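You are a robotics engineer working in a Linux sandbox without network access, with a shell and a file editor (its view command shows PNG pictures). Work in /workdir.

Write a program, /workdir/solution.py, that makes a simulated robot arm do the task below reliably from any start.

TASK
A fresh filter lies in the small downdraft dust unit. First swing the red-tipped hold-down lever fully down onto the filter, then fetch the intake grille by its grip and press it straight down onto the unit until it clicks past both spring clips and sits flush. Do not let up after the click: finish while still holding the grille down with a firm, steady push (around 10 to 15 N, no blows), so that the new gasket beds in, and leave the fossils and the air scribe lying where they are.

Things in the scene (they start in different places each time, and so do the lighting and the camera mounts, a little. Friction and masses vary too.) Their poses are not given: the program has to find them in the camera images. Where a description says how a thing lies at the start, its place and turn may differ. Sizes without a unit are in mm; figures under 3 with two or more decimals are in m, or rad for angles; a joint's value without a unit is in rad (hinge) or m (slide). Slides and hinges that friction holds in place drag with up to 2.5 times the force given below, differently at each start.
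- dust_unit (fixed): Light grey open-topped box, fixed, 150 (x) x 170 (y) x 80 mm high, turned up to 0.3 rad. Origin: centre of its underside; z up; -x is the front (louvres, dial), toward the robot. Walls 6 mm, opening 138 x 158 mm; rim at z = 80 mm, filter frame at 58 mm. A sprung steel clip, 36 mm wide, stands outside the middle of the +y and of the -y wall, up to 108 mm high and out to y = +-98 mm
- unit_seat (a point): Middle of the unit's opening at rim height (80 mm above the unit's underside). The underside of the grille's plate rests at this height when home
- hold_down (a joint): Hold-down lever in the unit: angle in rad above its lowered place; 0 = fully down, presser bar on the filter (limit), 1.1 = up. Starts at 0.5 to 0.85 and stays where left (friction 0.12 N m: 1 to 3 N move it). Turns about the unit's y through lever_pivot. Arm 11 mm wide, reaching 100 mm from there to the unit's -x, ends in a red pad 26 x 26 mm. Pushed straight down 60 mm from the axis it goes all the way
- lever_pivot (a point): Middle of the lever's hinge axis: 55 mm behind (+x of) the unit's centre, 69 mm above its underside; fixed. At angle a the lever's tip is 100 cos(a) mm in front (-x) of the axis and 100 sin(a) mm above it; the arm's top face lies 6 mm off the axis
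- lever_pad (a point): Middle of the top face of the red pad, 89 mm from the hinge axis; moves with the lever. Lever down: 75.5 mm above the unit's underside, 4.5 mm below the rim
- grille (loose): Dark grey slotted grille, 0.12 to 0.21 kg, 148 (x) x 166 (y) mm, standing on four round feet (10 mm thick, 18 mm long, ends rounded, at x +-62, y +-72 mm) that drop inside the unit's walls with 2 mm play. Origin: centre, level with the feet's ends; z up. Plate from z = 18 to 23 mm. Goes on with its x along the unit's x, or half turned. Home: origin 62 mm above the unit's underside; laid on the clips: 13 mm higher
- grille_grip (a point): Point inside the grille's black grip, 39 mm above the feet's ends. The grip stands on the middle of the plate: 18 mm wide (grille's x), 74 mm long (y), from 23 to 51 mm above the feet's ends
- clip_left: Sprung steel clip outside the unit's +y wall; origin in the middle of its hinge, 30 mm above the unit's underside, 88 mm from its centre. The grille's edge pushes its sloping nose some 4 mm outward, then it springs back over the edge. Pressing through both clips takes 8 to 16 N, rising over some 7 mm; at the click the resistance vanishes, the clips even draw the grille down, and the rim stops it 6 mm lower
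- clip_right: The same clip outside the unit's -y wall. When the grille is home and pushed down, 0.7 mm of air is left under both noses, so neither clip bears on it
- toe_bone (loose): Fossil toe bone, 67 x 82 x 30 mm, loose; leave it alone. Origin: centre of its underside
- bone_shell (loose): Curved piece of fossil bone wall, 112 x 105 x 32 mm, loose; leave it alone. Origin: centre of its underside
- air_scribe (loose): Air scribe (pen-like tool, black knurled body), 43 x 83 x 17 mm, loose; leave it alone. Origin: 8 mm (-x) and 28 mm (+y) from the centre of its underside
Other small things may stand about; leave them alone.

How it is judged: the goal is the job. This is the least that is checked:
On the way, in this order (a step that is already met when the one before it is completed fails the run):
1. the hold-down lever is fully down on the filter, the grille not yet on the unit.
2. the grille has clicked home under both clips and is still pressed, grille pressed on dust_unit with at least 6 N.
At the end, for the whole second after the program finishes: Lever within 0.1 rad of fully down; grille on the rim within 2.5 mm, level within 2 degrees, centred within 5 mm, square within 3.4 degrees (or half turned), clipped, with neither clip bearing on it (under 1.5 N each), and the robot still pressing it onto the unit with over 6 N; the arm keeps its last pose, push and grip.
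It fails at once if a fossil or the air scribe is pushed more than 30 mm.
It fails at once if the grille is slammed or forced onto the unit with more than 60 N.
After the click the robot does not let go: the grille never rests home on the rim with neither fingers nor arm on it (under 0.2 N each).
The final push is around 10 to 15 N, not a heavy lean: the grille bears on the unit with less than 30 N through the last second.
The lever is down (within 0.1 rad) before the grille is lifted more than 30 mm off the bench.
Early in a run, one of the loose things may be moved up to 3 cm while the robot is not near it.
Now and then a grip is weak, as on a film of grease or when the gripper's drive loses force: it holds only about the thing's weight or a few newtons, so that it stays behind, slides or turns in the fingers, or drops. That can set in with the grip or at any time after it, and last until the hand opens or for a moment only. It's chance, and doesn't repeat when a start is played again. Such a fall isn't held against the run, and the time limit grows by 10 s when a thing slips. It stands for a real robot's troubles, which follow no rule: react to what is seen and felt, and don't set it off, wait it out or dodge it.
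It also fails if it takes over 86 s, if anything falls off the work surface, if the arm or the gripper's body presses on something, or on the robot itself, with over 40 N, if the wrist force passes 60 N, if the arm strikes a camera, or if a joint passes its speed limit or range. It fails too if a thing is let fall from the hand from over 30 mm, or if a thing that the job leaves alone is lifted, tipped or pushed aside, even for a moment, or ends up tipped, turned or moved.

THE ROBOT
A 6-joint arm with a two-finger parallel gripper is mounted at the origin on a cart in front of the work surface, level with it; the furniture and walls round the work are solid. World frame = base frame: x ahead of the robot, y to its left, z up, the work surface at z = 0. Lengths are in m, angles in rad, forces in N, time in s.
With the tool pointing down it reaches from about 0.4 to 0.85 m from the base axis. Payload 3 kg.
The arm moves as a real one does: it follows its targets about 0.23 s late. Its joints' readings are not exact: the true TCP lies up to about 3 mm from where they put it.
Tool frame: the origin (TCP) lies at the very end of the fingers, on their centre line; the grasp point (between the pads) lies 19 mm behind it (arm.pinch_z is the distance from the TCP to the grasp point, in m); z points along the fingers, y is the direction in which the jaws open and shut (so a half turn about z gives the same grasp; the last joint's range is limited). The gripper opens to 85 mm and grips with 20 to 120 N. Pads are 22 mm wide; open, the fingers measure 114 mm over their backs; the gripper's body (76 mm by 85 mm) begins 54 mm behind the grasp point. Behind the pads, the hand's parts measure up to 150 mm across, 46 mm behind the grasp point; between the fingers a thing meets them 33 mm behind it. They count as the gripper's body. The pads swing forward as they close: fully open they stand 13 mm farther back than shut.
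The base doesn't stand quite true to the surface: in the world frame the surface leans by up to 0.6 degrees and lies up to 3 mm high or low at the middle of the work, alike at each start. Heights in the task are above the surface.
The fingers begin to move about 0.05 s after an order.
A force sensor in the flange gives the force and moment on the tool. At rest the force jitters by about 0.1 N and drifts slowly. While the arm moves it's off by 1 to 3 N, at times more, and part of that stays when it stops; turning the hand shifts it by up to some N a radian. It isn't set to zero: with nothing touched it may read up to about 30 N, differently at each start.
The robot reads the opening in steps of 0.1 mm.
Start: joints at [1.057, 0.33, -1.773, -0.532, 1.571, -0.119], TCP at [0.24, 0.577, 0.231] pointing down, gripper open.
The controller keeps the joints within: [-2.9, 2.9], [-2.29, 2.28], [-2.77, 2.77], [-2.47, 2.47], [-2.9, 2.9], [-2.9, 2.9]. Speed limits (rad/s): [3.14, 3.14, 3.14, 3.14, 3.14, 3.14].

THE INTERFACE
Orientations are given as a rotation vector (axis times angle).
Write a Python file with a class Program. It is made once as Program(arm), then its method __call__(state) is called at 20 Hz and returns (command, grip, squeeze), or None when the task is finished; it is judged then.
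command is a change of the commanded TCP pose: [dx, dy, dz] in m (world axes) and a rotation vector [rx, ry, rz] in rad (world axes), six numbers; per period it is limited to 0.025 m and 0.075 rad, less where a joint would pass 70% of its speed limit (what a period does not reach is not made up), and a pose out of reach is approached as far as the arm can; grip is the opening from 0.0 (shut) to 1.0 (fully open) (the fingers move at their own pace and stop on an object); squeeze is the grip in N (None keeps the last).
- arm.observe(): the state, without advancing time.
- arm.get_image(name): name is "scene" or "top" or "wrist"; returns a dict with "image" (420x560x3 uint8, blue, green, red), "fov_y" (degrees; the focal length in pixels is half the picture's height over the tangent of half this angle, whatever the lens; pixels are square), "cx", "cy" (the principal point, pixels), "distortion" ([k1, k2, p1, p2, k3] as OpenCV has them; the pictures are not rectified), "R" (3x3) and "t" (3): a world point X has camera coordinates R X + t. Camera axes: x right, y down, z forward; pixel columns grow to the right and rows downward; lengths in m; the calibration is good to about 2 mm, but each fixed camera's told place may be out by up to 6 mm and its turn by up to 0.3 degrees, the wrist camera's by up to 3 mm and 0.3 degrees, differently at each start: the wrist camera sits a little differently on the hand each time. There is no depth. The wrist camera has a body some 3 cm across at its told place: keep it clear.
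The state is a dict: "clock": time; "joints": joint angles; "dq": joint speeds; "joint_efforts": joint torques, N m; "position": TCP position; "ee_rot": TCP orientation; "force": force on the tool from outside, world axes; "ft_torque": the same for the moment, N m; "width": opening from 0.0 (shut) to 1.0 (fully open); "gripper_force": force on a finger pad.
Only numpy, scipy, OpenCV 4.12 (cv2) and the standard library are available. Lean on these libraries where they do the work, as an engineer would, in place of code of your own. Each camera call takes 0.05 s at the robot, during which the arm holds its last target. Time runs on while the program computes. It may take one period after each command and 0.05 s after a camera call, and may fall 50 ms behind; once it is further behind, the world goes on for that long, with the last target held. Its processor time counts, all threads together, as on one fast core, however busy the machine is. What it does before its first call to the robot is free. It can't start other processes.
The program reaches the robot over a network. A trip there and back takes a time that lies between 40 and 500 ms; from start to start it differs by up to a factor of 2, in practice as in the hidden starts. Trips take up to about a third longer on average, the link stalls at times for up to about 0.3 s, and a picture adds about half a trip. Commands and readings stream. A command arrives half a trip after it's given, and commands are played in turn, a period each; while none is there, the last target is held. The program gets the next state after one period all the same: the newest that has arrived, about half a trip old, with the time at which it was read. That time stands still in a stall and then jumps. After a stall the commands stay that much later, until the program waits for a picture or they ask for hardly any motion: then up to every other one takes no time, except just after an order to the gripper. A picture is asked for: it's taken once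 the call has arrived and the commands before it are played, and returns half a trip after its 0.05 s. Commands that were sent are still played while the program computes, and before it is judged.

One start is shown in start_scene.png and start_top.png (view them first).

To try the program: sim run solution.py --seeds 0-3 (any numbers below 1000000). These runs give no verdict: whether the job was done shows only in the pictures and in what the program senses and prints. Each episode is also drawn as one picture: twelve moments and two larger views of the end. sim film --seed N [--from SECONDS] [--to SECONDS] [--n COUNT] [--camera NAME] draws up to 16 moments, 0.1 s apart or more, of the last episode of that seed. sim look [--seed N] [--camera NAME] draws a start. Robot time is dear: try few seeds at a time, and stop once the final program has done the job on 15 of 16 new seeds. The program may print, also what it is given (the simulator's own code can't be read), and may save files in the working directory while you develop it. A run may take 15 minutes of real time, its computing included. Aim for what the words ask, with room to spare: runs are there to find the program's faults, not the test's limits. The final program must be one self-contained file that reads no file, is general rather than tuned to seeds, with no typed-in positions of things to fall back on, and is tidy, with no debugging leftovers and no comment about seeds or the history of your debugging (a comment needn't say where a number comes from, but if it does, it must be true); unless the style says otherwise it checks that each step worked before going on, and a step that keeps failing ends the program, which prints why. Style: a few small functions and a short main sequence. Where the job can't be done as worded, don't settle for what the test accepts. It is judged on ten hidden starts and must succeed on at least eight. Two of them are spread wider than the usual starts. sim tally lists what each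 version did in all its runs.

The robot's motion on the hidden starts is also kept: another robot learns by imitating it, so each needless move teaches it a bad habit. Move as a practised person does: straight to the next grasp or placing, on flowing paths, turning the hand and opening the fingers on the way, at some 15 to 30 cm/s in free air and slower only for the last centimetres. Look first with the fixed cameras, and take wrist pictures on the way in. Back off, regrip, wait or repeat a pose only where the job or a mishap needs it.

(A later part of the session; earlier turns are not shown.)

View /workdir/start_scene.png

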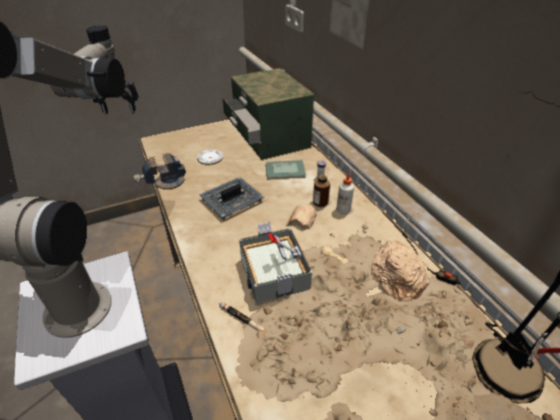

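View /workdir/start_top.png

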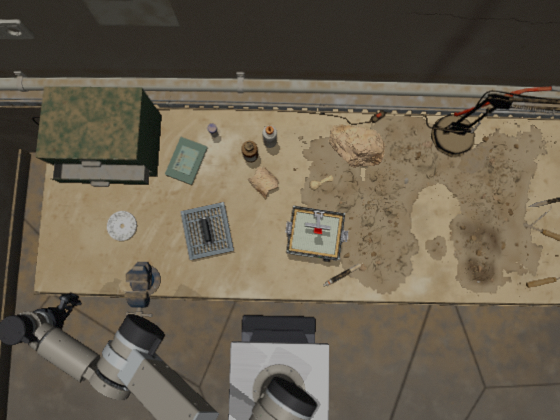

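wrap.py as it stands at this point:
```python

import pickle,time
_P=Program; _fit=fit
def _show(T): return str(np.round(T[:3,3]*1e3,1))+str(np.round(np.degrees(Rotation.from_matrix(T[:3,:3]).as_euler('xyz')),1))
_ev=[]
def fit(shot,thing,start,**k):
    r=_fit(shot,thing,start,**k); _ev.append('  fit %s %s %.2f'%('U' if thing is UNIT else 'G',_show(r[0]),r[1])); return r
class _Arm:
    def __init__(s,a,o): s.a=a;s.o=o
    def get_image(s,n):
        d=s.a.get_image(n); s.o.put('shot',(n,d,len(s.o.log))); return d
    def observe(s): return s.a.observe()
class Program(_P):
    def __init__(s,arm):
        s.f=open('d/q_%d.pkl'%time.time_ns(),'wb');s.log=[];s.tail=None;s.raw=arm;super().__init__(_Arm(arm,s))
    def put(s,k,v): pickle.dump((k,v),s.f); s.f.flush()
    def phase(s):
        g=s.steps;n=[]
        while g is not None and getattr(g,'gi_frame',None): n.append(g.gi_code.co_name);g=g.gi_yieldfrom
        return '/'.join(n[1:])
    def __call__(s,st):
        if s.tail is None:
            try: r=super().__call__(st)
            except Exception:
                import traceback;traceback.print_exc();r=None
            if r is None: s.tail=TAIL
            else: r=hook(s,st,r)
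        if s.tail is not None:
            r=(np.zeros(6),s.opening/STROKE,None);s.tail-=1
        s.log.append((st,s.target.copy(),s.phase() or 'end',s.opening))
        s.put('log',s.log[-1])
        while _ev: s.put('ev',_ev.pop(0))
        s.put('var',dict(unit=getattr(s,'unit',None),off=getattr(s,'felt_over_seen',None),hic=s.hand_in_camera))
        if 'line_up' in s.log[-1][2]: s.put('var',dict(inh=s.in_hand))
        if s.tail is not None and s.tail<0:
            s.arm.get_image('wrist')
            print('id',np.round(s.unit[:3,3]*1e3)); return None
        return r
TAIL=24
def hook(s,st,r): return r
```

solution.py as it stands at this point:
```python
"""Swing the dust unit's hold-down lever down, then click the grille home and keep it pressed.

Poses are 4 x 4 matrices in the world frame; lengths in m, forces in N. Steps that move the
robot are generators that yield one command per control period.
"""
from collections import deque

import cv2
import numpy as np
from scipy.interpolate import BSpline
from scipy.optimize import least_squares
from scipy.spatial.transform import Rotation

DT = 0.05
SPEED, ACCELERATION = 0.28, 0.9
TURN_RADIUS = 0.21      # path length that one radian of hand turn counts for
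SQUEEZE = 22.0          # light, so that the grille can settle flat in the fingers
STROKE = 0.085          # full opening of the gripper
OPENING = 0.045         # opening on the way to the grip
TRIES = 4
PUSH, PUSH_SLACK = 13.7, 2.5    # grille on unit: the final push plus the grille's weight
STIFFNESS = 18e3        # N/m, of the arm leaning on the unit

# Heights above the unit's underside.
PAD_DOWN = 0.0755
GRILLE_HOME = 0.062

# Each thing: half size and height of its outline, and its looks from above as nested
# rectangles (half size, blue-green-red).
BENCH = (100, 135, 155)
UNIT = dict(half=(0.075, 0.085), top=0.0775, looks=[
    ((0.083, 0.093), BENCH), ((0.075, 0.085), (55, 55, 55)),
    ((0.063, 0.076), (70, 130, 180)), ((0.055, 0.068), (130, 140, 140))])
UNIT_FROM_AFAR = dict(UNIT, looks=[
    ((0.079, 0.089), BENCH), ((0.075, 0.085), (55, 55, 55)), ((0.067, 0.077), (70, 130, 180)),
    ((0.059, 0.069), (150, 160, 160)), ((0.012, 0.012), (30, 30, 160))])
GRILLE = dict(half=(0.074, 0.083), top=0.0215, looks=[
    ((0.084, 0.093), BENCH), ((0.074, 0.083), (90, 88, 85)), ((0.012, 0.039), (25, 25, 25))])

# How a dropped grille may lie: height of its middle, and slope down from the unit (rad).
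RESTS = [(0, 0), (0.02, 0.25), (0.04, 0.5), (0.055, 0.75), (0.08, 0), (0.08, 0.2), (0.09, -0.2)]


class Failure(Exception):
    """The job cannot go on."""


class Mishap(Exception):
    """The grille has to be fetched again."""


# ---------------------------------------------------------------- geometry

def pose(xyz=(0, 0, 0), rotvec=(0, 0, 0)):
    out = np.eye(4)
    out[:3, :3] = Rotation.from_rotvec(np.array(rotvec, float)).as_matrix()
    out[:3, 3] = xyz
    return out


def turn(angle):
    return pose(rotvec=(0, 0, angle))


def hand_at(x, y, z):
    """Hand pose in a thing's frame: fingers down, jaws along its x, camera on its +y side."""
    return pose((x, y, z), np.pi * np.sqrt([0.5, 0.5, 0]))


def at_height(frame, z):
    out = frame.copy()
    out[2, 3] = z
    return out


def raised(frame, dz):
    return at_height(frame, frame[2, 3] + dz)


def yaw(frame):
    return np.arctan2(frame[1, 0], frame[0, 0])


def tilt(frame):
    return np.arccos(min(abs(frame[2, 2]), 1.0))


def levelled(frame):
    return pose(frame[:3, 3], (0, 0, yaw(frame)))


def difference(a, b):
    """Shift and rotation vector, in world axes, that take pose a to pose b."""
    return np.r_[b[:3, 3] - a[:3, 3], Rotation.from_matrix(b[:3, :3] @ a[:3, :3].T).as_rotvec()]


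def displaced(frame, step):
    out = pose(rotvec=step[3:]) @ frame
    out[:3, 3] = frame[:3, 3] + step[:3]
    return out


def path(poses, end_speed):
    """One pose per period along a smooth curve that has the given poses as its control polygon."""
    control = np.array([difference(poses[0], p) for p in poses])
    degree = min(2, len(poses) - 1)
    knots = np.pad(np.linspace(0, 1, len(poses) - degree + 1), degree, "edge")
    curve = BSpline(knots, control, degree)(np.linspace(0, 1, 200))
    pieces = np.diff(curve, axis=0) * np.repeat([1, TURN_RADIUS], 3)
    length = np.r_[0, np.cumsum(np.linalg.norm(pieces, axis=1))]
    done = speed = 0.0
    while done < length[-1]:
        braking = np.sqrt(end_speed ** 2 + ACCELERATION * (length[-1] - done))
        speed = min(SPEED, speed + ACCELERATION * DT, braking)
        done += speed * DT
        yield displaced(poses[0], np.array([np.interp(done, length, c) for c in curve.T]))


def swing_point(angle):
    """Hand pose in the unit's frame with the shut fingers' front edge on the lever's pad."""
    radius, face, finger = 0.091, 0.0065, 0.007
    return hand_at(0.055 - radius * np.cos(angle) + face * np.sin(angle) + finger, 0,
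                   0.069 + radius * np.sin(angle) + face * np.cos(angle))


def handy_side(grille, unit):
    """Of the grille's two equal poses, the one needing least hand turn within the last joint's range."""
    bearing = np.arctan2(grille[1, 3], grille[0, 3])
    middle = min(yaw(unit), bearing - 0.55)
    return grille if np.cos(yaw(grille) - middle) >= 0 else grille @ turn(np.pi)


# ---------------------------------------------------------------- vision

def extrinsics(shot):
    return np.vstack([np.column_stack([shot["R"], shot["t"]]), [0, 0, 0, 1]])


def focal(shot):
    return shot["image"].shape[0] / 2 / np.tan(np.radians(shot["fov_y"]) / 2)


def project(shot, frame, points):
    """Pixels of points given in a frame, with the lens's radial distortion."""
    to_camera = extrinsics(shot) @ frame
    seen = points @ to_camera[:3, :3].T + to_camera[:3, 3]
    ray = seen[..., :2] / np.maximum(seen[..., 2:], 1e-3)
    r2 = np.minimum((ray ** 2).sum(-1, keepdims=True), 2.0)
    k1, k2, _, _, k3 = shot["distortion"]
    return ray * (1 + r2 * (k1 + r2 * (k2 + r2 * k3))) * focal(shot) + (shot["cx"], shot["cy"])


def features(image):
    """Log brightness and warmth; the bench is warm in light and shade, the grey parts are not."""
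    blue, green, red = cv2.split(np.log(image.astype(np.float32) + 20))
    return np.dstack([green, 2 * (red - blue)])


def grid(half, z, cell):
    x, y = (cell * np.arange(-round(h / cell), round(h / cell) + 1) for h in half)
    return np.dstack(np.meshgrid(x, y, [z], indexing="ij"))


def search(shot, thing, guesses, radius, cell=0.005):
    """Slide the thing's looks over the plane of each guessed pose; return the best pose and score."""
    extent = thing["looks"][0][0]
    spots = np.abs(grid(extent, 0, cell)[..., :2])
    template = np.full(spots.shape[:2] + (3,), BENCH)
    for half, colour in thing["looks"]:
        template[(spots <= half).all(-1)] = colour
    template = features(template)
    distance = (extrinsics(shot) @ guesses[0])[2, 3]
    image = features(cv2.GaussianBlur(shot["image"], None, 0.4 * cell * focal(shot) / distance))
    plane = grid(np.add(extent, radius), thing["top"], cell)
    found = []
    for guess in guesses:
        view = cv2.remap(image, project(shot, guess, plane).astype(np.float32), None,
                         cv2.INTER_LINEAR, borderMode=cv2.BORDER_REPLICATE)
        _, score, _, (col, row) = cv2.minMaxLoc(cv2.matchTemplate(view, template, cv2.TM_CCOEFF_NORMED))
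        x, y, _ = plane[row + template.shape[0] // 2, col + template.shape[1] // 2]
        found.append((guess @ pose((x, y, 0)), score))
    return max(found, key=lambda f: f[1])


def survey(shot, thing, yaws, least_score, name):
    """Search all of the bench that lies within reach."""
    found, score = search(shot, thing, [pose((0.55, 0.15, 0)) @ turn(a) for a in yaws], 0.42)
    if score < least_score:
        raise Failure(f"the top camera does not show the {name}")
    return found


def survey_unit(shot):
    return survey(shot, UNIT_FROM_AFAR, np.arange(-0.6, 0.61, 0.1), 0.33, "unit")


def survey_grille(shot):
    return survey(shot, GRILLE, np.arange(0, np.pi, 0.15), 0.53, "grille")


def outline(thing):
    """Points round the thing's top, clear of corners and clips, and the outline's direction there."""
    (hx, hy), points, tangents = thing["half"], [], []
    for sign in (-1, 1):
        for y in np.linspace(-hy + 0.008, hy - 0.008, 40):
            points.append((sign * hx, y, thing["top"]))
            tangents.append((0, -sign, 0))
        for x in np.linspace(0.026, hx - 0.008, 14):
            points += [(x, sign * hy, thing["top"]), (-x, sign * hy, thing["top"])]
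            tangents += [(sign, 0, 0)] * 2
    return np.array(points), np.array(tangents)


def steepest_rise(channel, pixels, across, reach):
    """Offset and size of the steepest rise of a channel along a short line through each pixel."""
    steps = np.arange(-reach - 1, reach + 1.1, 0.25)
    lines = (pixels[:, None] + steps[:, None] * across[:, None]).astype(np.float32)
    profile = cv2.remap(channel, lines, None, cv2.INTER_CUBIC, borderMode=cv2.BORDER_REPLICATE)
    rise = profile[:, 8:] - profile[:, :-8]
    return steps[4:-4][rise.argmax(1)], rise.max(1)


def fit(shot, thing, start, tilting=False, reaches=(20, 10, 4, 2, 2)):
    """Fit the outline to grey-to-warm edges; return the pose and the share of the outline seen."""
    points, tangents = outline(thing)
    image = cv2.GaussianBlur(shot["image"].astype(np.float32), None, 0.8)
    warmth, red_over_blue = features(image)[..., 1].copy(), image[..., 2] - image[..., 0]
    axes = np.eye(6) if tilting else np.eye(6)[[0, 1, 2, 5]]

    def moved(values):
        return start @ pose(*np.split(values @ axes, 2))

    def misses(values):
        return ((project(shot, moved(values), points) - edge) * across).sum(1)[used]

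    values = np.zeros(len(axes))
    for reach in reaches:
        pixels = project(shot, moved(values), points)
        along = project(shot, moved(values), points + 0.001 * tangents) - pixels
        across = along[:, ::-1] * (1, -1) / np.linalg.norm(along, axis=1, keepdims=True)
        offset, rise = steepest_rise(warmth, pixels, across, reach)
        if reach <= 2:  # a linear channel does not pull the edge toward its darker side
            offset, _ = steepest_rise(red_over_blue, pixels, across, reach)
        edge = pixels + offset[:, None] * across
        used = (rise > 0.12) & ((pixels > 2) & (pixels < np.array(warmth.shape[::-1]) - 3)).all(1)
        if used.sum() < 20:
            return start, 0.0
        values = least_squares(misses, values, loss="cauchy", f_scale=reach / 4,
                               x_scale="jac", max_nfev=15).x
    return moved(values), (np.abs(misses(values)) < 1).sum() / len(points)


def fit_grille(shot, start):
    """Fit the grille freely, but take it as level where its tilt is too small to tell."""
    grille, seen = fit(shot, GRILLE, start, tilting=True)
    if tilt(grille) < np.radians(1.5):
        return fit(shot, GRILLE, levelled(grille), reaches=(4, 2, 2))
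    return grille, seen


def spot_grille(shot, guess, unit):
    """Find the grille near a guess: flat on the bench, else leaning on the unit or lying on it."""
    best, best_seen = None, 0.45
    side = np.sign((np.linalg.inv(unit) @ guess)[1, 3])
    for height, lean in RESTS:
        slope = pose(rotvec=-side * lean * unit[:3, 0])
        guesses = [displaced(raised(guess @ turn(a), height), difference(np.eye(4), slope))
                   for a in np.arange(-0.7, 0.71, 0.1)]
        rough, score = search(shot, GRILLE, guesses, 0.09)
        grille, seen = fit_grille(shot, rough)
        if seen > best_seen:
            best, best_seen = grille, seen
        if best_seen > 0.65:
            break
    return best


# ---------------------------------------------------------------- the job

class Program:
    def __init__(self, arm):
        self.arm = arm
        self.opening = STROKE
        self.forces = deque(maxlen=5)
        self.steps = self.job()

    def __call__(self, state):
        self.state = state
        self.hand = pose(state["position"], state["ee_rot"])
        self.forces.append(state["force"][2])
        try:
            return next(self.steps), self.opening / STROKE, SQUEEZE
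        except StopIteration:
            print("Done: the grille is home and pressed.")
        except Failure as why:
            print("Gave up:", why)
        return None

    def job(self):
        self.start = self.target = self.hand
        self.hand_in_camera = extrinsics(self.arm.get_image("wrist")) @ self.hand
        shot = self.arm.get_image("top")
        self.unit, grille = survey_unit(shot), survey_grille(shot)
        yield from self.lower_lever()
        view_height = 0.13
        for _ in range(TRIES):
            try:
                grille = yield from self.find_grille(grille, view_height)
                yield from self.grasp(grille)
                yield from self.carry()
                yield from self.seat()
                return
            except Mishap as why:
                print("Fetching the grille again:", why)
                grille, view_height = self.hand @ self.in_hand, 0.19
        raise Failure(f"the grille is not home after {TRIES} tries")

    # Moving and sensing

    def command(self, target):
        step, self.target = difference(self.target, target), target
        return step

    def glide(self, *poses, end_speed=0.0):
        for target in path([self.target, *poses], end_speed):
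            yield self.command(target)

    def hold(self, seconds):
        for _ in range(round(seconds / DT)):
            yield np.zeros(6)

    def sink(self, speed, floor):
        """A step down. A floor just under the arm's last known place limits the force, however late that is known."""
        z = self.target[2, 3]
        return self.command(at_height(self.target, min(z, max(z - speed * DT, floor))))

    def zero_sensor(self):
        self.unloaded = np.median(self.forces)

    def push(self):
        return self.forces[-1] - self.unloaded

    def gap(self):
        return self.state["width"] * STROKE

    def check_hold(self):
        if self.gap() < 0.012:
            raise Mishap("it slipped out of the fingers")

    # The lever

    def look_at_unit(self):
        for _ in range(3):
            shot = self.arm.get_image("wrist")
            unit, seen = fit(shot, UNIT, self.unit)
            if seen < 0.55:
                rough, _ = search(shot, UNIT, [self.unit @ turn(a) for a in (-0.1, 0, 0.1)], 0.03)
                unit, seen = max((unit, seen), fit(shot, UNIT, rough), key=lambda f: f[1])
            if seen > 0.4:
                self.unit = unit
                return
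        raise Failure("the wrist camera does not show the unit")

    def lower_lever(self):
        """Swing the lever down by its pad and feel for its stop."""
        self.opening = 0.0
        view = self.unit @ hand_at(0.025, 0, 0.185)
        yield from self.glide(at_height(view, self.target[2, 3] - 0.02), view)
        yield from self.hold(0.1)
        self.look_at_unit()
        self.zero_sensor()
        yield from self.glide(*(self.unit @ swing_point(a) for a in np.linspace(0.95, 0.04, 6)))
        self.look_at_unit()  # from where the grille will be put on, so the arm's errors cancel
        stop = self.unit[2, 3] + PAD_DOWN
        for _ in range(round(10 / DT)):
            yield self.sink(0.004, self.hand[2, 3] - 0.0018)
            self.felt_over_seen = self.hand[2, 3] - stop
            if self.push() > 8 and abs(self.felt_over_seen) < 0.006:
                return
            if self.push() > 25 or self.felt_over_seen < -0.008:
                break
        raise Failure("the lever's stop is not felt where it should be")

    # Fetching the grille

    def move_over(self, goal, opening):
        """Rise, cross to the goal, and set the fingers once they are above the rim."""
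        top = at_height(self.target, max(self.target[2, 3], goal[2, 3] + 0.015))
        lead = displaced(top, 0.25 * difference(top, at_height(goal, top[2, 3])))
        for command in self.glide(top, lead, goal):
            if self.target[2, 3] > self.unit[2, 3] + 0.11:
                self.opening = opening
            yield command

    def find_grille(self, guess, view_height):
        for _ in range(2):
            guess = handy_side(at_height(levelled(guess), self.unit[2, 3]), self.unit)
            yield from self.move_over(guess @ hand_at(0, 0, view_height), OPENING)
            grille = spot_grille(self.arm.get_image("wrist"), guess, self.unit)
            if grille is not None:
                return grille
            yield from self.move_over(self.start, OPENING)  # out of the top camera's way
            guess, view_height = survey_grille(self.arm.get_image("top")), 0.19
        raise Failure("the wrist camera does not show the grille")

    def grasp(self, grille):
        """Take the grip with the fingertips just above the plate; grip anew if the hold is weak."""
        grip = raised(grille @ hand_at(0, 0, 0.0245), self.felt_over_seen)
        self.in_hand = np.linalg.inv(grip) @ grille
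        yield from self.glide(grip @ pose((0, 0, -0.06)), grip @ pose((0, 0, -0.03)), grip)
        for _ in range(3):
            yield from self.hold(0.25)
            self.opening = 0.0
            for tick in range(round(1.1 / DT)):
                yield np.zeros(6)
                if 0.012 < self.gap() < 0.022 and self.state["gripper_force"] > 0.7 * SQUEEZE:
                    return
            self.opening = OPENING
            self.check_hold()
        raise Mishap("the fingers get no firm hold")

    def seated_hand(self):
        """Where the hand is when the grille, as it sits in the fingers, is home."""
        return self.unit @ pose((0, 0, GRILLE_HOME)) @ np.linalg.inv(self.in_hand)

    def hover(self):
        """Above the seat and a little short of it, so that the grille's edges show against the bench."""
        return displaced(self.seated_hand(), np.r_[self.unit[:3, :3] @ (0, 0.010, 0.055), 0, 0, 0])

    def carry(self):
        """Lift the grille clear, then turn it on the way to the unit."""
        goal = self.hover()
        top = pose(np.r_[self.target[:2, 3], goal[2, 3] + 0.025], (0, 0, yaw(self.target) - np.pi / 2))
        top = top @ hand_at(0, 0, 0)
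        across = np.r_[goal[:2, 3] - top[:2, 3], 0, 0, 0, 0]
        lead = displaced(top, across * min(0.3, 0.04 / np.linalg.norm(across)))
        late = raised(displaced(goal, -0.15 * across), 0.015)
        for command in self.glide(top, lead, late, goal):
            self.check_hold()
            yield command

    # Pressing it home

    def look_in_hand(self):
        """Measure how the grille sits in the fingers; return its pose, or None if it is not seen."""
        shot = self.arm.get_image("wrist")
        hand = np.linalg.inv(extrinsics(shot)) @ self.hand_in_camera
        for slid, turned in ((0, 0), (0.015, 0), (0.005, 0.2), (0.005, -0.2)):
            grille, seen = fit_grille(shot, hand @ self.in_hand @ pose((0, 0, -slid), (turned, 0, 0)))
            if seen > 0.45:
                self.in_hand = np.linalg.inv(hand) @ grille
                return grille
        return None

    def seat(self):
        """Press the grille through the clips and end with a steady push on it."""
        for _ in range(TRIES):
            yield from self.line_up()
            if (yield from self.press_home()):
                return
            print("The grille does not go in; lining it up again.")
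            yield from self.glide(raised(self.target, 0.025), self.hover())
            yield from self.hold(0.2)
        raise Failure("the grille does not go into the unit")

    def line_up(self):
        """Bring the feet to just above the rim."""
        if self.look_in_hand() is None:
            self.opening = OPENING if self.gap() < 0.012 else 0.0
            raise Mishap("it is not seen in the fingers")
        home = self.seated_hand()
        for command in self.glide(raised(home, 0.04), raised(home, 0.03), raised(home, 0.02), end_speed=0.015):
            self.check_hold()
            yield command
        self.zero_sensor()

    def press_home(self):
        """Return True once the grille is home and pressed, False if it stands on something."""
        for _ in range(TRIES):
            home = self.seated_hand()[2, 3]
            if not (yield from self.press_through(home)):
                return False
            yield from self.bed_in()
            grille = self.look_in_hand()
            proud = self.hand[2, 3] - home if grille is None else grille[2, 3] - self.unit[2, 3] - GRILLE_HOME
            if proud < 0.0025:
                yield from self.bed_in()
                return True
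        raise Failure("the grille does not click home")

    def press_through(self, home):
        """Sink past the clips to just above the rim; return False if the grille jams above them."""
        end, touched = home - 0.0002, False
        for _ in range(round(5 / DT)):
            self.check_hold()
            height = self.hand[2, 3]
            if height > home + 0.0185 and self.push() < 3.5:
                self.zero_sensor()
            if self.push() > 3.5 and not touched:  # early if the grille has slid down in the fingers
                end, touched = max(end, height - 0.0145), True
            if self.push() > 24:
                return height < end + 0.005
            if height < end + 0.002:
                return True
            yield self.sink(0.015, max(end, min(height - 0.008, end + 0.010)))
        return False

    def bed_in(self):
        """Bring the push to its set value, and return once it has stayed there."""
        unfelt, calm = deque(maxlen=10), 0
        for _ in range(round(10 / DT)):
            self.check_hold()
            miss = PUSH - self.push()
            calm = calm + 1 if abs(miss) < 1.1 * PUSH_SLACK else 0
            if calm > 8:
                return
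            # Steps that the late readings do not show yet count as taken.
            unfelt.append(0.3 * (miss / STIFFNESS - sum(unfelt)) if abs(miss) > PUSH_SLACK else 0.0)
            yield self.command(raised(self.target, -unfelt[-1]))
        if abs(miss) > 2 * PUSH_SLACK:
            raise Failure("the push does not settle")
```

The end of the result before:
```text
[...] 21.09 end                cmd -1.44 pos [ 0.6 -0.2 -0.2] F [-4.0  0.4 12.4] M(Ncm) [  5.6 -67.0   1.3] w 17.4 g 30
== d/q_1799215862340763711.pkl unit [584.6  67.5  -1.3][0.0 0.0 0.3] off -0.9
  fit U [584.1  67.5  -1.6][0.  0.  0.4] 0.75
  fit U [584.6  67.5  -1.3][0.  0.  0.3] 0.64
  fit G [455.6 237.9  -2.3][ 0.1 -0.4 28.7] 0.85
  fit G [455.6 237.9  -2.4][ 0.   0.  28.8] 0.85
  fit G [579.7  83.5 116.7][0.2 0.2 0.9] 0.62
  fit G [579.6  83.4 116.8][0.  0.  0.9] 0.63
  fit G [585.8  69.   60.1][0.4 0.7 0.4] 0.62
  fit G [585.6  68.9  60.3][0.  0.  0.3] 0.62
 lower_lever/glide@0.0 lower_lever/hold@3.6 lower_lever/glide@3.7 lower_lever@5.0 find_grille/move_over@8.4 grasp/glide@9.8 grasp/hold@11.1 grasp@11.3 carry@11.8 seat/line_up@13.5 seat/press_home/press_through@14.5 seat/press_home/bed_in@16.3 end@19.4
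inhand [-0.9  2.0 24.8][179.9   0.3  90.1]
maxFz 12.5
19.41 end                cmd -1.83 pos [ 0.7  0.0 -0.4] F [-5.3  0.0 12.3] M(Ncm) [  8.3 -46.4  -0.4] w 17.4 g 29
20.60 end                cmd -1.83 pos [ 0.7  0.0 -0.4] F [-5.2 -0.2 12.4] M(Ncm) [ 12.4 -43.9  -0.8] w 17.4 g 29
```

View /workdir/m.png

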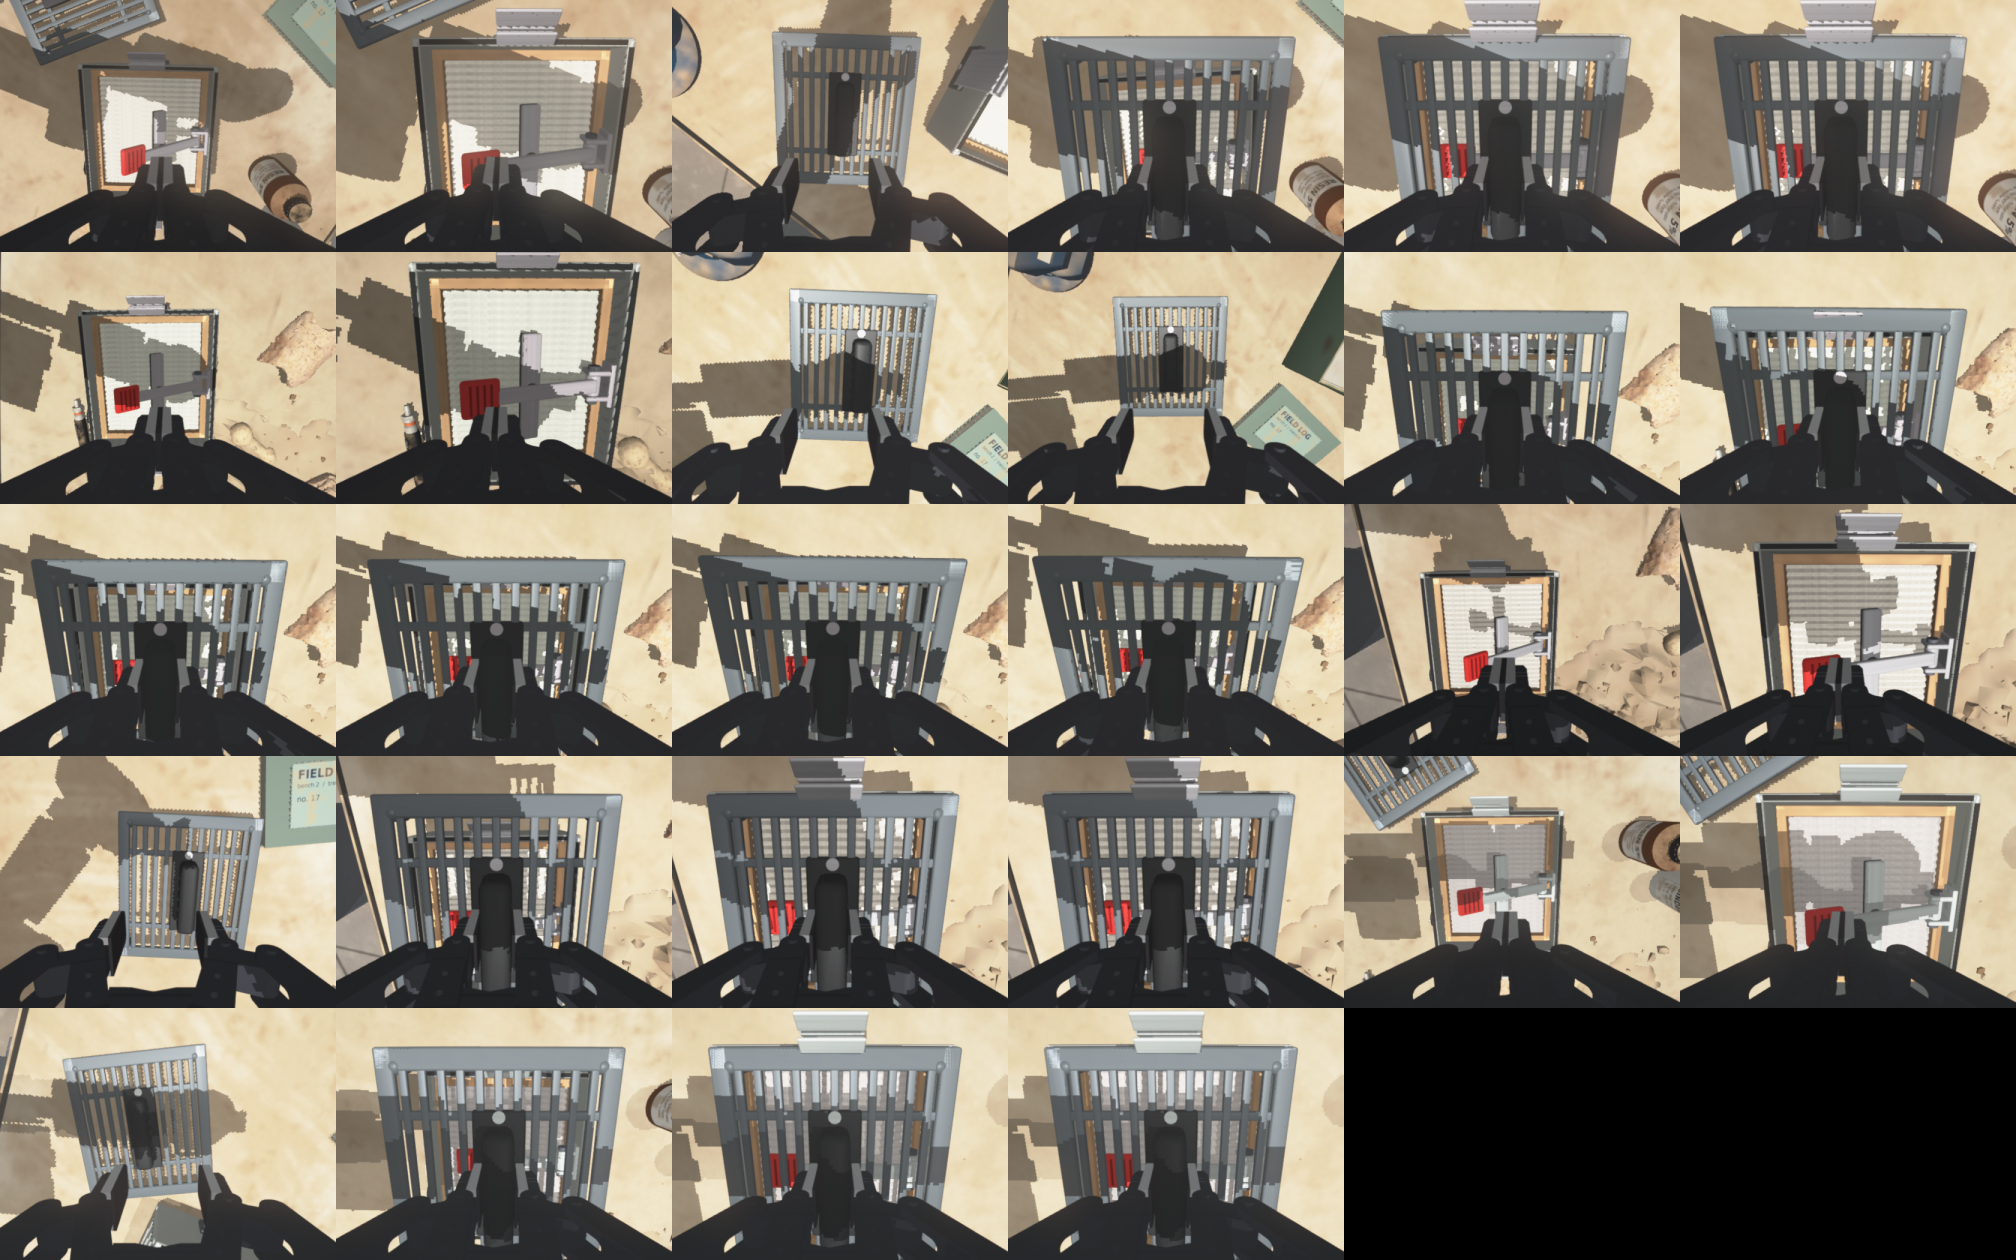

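```bash
cd /workdir; python3 - <<'E'
s=open('solution.py').read()
def rep(a,b,n=1):
    global s
    assert s.count(a)==n,a
    s=s.replace(a,b)
rep('''            self.check_hold()
            yield command
''','''            yield command
            self.check_hold()
''',2)
rep('''# Each thing: half size and height of its outline, and its looks from above as nested
# rectangles (half size, blue-green-red).''','''# Each thing: half size and height of its outline, how much darker than the bench its border
# is at least (log), and its looks from above as nested rectangles (half size, blue-green-red).''')
rep('top=0.0775, looks','top=0.0775, darker=0.1, looks')
rep('top=0.0215, looks','top=0.0215, darker=-np.inf, looks')
rep('''

class Failure''','''
# Freedoms of a fitted pose, out of x, y, z and the turns about them.
LEVEL, IN_JAWS, FREE = [0, 1, 2, 5], [0, 1, 2, 3, 5], [0, 1, 2, 3, 4, 5]


class Failure''')
i=s.index('def outline(');j=s.index('# ---------------------------------------------------------------- the job')
s=s[:i]+'''def outline(thing):
    """Points on the four sides of the thing's top, clear of corners and clips, and their tangents."""
    (hx, hy), count = thing["half"], 32
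    y = np.linspace(-hy + 0.008, hy - 0.008, count)
    x = np.outer((-1, 1), np.linspace(0.026, hx - 0.008, count // 2)).ravel()
    sides = [(-hx, y), (hx, y), (x, -hy), (x, hy)]
    points = np.vstack([np.column_stack(np.broadcast_arrays(*side, thing["top"])) for side in sides])
    return points, np.repeat([(0, 1, 0), (0, -1, 0), (-1, 0, 0), (1, 0, 0)], count, axis=0)


def profiles(channel, pixels, across, steps):
    lines = pixels[:, None] + np.reshape(steps, (-1, 1)) * across[:, None]
    return cv2.remap(channel, lines.astype(np.float32), None, cv2.INTER_CUBIC,
                     borderMode=cv2.BORDER_REPLICATE)


def steepest_rise(channel, pixels, across, reach):
    """Offset and size of the steepest rise of a channel along a short line through each pixel."""
    steps = np.arange(-reach - 1, reach + 1.1, 0.25)
    values = profiles(channel, pixels, across, steps)
    rise = values[:, 8:] - values[:, :-8]
    return steps[4:-4][rise.argmax(1)], rise.max(1)


def fit(shot, thing, start, freedoms, reaches=(20, 10, 4, 2, 2)):
    """Fit the outline to grey-to-warm edges.

    Returns the pose and the share that fits of the worst of three sides: the fingers may hide one end.
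    """
    points, tangents = outline(thing)
    image = cv2.GaussianBlur(shot["image"].astype(np.float32), None, 0.8)
    brightness, warmth = cv2.split(features(image))
    red_over_blue = image[..., 2] - image[..., 0]

    def moved(values):
        return start @ pose(*np.split(values @ np.eye(6)[freedoms], 2))

    def misses(values):
        return ((project(shot, moved(values), points) - edge) * across).sum(1) * used

    values = np.zeros(len(freedoms))
    for reach in reaches:
        pixels = project(shot, moved(values), points)
        along = project(shot, moved(values), points + 0.001 * tangents) - pixels
        across = along[:, ::-1] * (1, -1) / np.linalg.norm(along, axis=1, keepdims=True)
        offset, rise = steepest_rise(warmth, pixels, across, reach)
        if reach <= 2:  # a linear channel does not pull the edge toward its darker side
            offset, _ = steepest_rise(red_over_blue, pixels, across, reach)
        edge = pixels + offset[:, None] * across
        inside, outside = profiles(brightness, edge, across, (-5, 5)).T
        in_view = ((pixels > 2) & (pixels < np.array(warmth.shape[::-1]) - 3)).all(1)
        used = in_view & (rise > 0.12) & (outside - inside > thing["darker"])
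        if used.sum() < 20:
            return start, 0.0
        values = least_squares(misses, values, loss="cauchy", f_scale=reach / 4,
                               x_scale=0.01, max_nfev=15).x
    shares = (used & (np.abs(misses(values)) < 1)).reshape(4, -1).mean(1)
    return moved(values), min(shares[0], shares[1], shares[2:].max())


def best_fit(shot, thing, starts, freedoms):
    """Try starting poses until the outline fits well; None if it fits from none of them."""
    best, best_share = None, 0.3
    for start in starts:
        found, share = fit(shot, thing, start, freedoms)
        if share > best_share:
            best, best_share = found, share
        if best_share > 0.55:
            break
    if best is not None and freedoms != LEVEL and tilt(best) < np.radians(1.5):  # too little to tell
        best, _ = fit(shot, thing, levelled(best), LEVEL, reaches=(4, 2, 2))
    return best


def around(frame, step):
    """The pose itself, then its neighbours in its own plane."""
    return [frame @ pose((x, y, 0)) for x in (0, -step, step) for y in (0, -step, step)]


def resting_poses(shot, guess, unit):
    """Rough poses of the grille near a guess: flat on the bench, then leaning or lying on the unit."""
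    side = np.sign((np.linalg.inv(unit) @ guess)[1, 3])
    for height, slope in RESTS:
        step = np.r_[0, 0, height, -side * slope * unit[:3, 0]]
        guesses = [displaced(guess @ turn(a), step) for a in np.arange(-0.7, 0.71, 0.1)]
        yield search(shot, GRILLE, guesses, 0.09)[0]


'''+s[j:]
i=s.index('    def look_at_unit');j=s.index('    def lower_lever')
s=s[:i]+'''    def look_at_unit(self):
        for _ in range(3):
            unit = best_fit(self.arm.get_image("wrist"), UNIT, around(self.unit, 0.015), LEVEL)
            if unit is not None:
                self.unit = unit
                return
        raise Failure("the wrist camera does not show the unit")

'''+s[j:]
rep('''            grille = spot_grille(self.arm.get_image("wrist"), guess, self.unit)
''','''            shot = self.arm.get_image("wrist")
            grille = best_fit(shot, GRILLE, resting_poses(shot, guess, self.unit), FREE)
''')
i=s.index('        for slid, turned in');j=s.index('    def seat(')
s=s[:i]+'''        starts = [hand @ self.in_hand @ pose((0, along, -down), (turned, 0, 0))
                  for along in (0, -0.012, 0.012) for down in (0, 0.015) for turned in (0, -0.25, 0.25)]
        grille = best_fit(shot, GRILLE, starts, IN_JAWS)
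        if grille is not None:
            self.in_hand = np.linalg.inv(hand) @ grille
        return grille

'''+s[j:]
rep('''            if self.push() > 24:
''','''            if self.push() > (12 if height > home + 0.0155 else 24):
''')
rep("height - 0.008, end","height - 0.007, end")
# one set of looks for the unit
i=s.index('UNIT = dict');j=s.index('GRILLE = dict')
s=s[:i]+'''UNIT = dict(half=(0.075, 0.085), top=0.0775, darker=0.1, looks=[
    ((0.079, 0.089), BENCH), ((0.075, 0.085), (55, 55, 55)), ((0.067, 0.077), (70, 130, 180)),
    ((0.059, 0.069), (150, 160, 160)), ((0.012, 0.012), (30, 30, 160))])
'''+s[j:]
rep('UNIT_FROM_AFAR','UNIT')
open('solution.py','w').write(s)
E
sed -i 's/def fit(shot,thing,start,\*\*k):/def fit(shot,thing,start,fr,**k):/; s/r=_fit(shot,thing,start,\*\*k)/r=_fit(shot,thing,start,fr,**k)/' wrap.py
cat > t3.py <<'E'
import pickle,glob,time,solution as S
from solution import *
exec(open('an.py').read().split('n=int(sys')[0])
cv2.setNumThreads(1)
_f=S.fit;L=[]
def f(*a,**k):
    r=_f(*a,**k);L.append(round(float(r[1]),2));return r
S.fit=f
rng=np.random.default_rng(0)
for fn in sorted(glob.glob('d/r_*')+glob.glob('d/q_*')):
    D=load(fn) if 'q_' in fn else pickle.load(open(fn,'rb'));sh=[x[1] for x in D['shots']];U=D['unit']
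    top=survey_unit(sh[1]);print('==',show(U),'top err',(top[:3,3]-U[:3,3])*1e3)
    for k in(2,3):
        L.clear();T=best_fit(sh[k],UNIT,around(top,.015),LEVEL);s=show(T)+str(L);bad=[]
        for _ in range(12):
            R=best_fit(sh[k],UNIT,around(U@pose(rng.uniform(-.022,.022,3)*(1,1,.2),(0,0,rng.uniform(-.1,.1))),.015),LEVEL)
            if R is None or np.linalg.norm(R[:3,3]-T[:3,3])>.001: bad.append(None if R is None else (R[:3,3]-T[:3,3])*1e3)
        print('  U',s,bad)
    g=handy_side(survey_grille(sh[1]),U);L.clear();t=time.time();T=best_fit(sh[4],GRILLE,resting_poses(sh[4],g,U),FREE);print('  G',show(T),L,'%.2f'%(time.time()-t))
    inh=np.linalg.inv(hand_at(0,0,.025))
    for d in sh[5:]:
        H=np.linalg.inv(extrinsics(d))@D['hic'];L.clear();t=time.time()
        T=best_fit(d,GRILLE,[H@inh@pose((0,a,-b),(c,0,0)) for a in(0,-.012,.012) for b in(0,.015) for c in(0,-.25,.25)],IN_JAWS)
        print('  H',T is not None and show(np.linalg.inv(H)@T),L,'%.2f'%(time.time()-t))
E
python3 t3.py
```

```text
== [516.1 -36.9  -2.6][ 0.0  0.0 11.4] top err [-3.8 -4.4  2.6]
  U [515.3 -37.4  -2.7][ 0.0  0.0 11.4][0.69] []
  U [516.1 -36.9  -2.6][ 0.0  0.0 11.4][0.66] []
  G [535.6 377.4  -1.5][ 0.0  0.0 22.9] [0.78, 0.78] 0.10
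  H [-0.3  0.7 24.4][-179.9   -0.4   90.0] [0.66, 0.66] 0.07
== [588.1 119.1  -2.0][ 0.0  0.0 20.9] top err [-6.0  6.4  2.0]
  U [586.9 119.8  -1.6][ 0.0  0.0 20.9][0.88] []
  U [588.1 119.1  -2.0][ 0.0  0.0 20.9][0.66] []
  G [438.1 251.2  -3.2][  0.0   0.0 -48.3] [0.91, 0.91] 0.12
  H [ 0.4  1.2 25.3][180.0  -0.3  90.0] [0.72, 0.72] 0.06
  H [ 1.9  0.9 25.3][179.9  -0.4  90.0] [0.72, 0.72] 0.07
  H [ 1.9  0.9 25.3][179.9  -0.4  90.0] [0.72, 0.72] 0.07
== [516.1 -36.9  -2.6][ 0.0  0.0 11.4] top err [-3.9 -4.4  2.6]
  U [515.3 -37.4  -2.6][ 0.0  0.0 11.4][0.69] []
  U [516.1 -36.9  -2.6][ 0.0  0.0 11.4][0.66] []
  G [535.6 377.4  -1.5][ 0.0  0.0 23.0] [0.78, 0.78] 0.07
  H False [0.0, 0.0, 0.0, 0.0, 0.0, 0.0, 0.0, 0.0, 0.0, 0.0, 0.0, 0.0, 0.0, 0.0, 0.0, 0.0, 0.0, 0.0] 0.15
  H [-12.0   0.5  25.0][179.9   0.2  90.3] [0.0, 0.0, 0.62, 0.62] 0.12
  H [-8.7 -0.9 25.5][-176.0   -0.1   90.5] [0.0, 0.0, 0.59] 0.12
  H [-9.2  0.3 25.2][-177.2   -0.9   90.3] [0.0, 0.0, 0.66, 0.53] 0.11
  H [-8.4  0.8 25.4][-176.0   -0.0   90.0] [0.0, 0.12, 0.66] 0.12
  H [-4.9  0.5 25.7][-171.6   -0.1   90.7] [0.0, 0.0, 0.69] 0.09
  H [-4.8  0.3 25.3][-171.6    0.5   90.4] [0.0, 0.0, 0.69, 0.59] 0.08
== [451.8 -48.2  -3.6][ 0.0  0.0 -5.5] top err [3.6 6.7 3.6]
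  U [451.4 -46.8  -3.7][ 0.0  0.0 -5.5][0.78] []
  U [451.8 -48.2  -3.6][ 0.0  0.0 -5.5][0.66] []
  G [571.9 303.5  -1.8][  0.0   0.0 -27.6] [0.66, 0.66] 0.12
  H [-0.4  0.6 25.4][179.9   0.6  90.0] [0.66, 0.66] 0.09
  H [ 1.2  1.1 25.5][179.8   0.5  90.0] [0.69, 0.69] 0.08
  H [ 1.2  1.1 25.5][179.8   0.5  90.0] [0.69, 0.69] 0.08
== [584.6  67.5  -1.3][0.0 0.0 0.3] top err [-4.6  2.5  1.3]
  U [584.1  67.5  -1.6][0.0 0.0 0.4][0.88] []
  U [584.6  67.5  -1.3][0.0 0.0 0.3][0.62] []
  G [455.6 237.9  -2.4][ 0.0  0.0 28.8] [0.88, 0.88] 0.09
  H [-1.0  2.0 24.8][179.9   0.3  90.1] [0.69, 0.69] 0.07
  H [ 0.4  2.2 24.7][179.8   0.1  90.1] [0.72, 0.72] 0.06
  H [ 0.4  2.2 24.7][179.8   0.1  90.1] [0.72, 0.72] 0.07
== [481.4  -2.9  -4.7][ 0.0  0.0 -5.6] top err [3.3 3.7 4.7]
  U [481.4  -2.7  -4.5][ 0.0  0.0 -5.6][0.84] []
  U [481.4  -2.9  -4.7][ 0.0  0.0 -5.6][0.66] []
  G [555.5 306.6  -3.0][ 0.0  0.0 -6.6] [1.0, 1.0] 0.10
  H [-0.2  1.1 26.6][179.9   0.1  90.1] [0.69, 0.69] 0.06
  H [ 1.1  1.1 26.5][179.9  -0.0  90.0] [0.72, 0.72] 0.07
== [609.9  68.8  -2.0][ 0.0  0.0 23.9] top err [-6.5  6.1  2.0]
Traceback (most recent call last):
  File "/workdir/t3.py", line 14, in <module>
    L.clear();T=best_fit(sh[k],UNIT,around(top,.015),LEVEL);s=show(T)+str(L);bad=[]
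                                                              ~~~~^^^
  File "<string>", line 4, in show
TypeError: 'NoneType' object is not subscriptable
```

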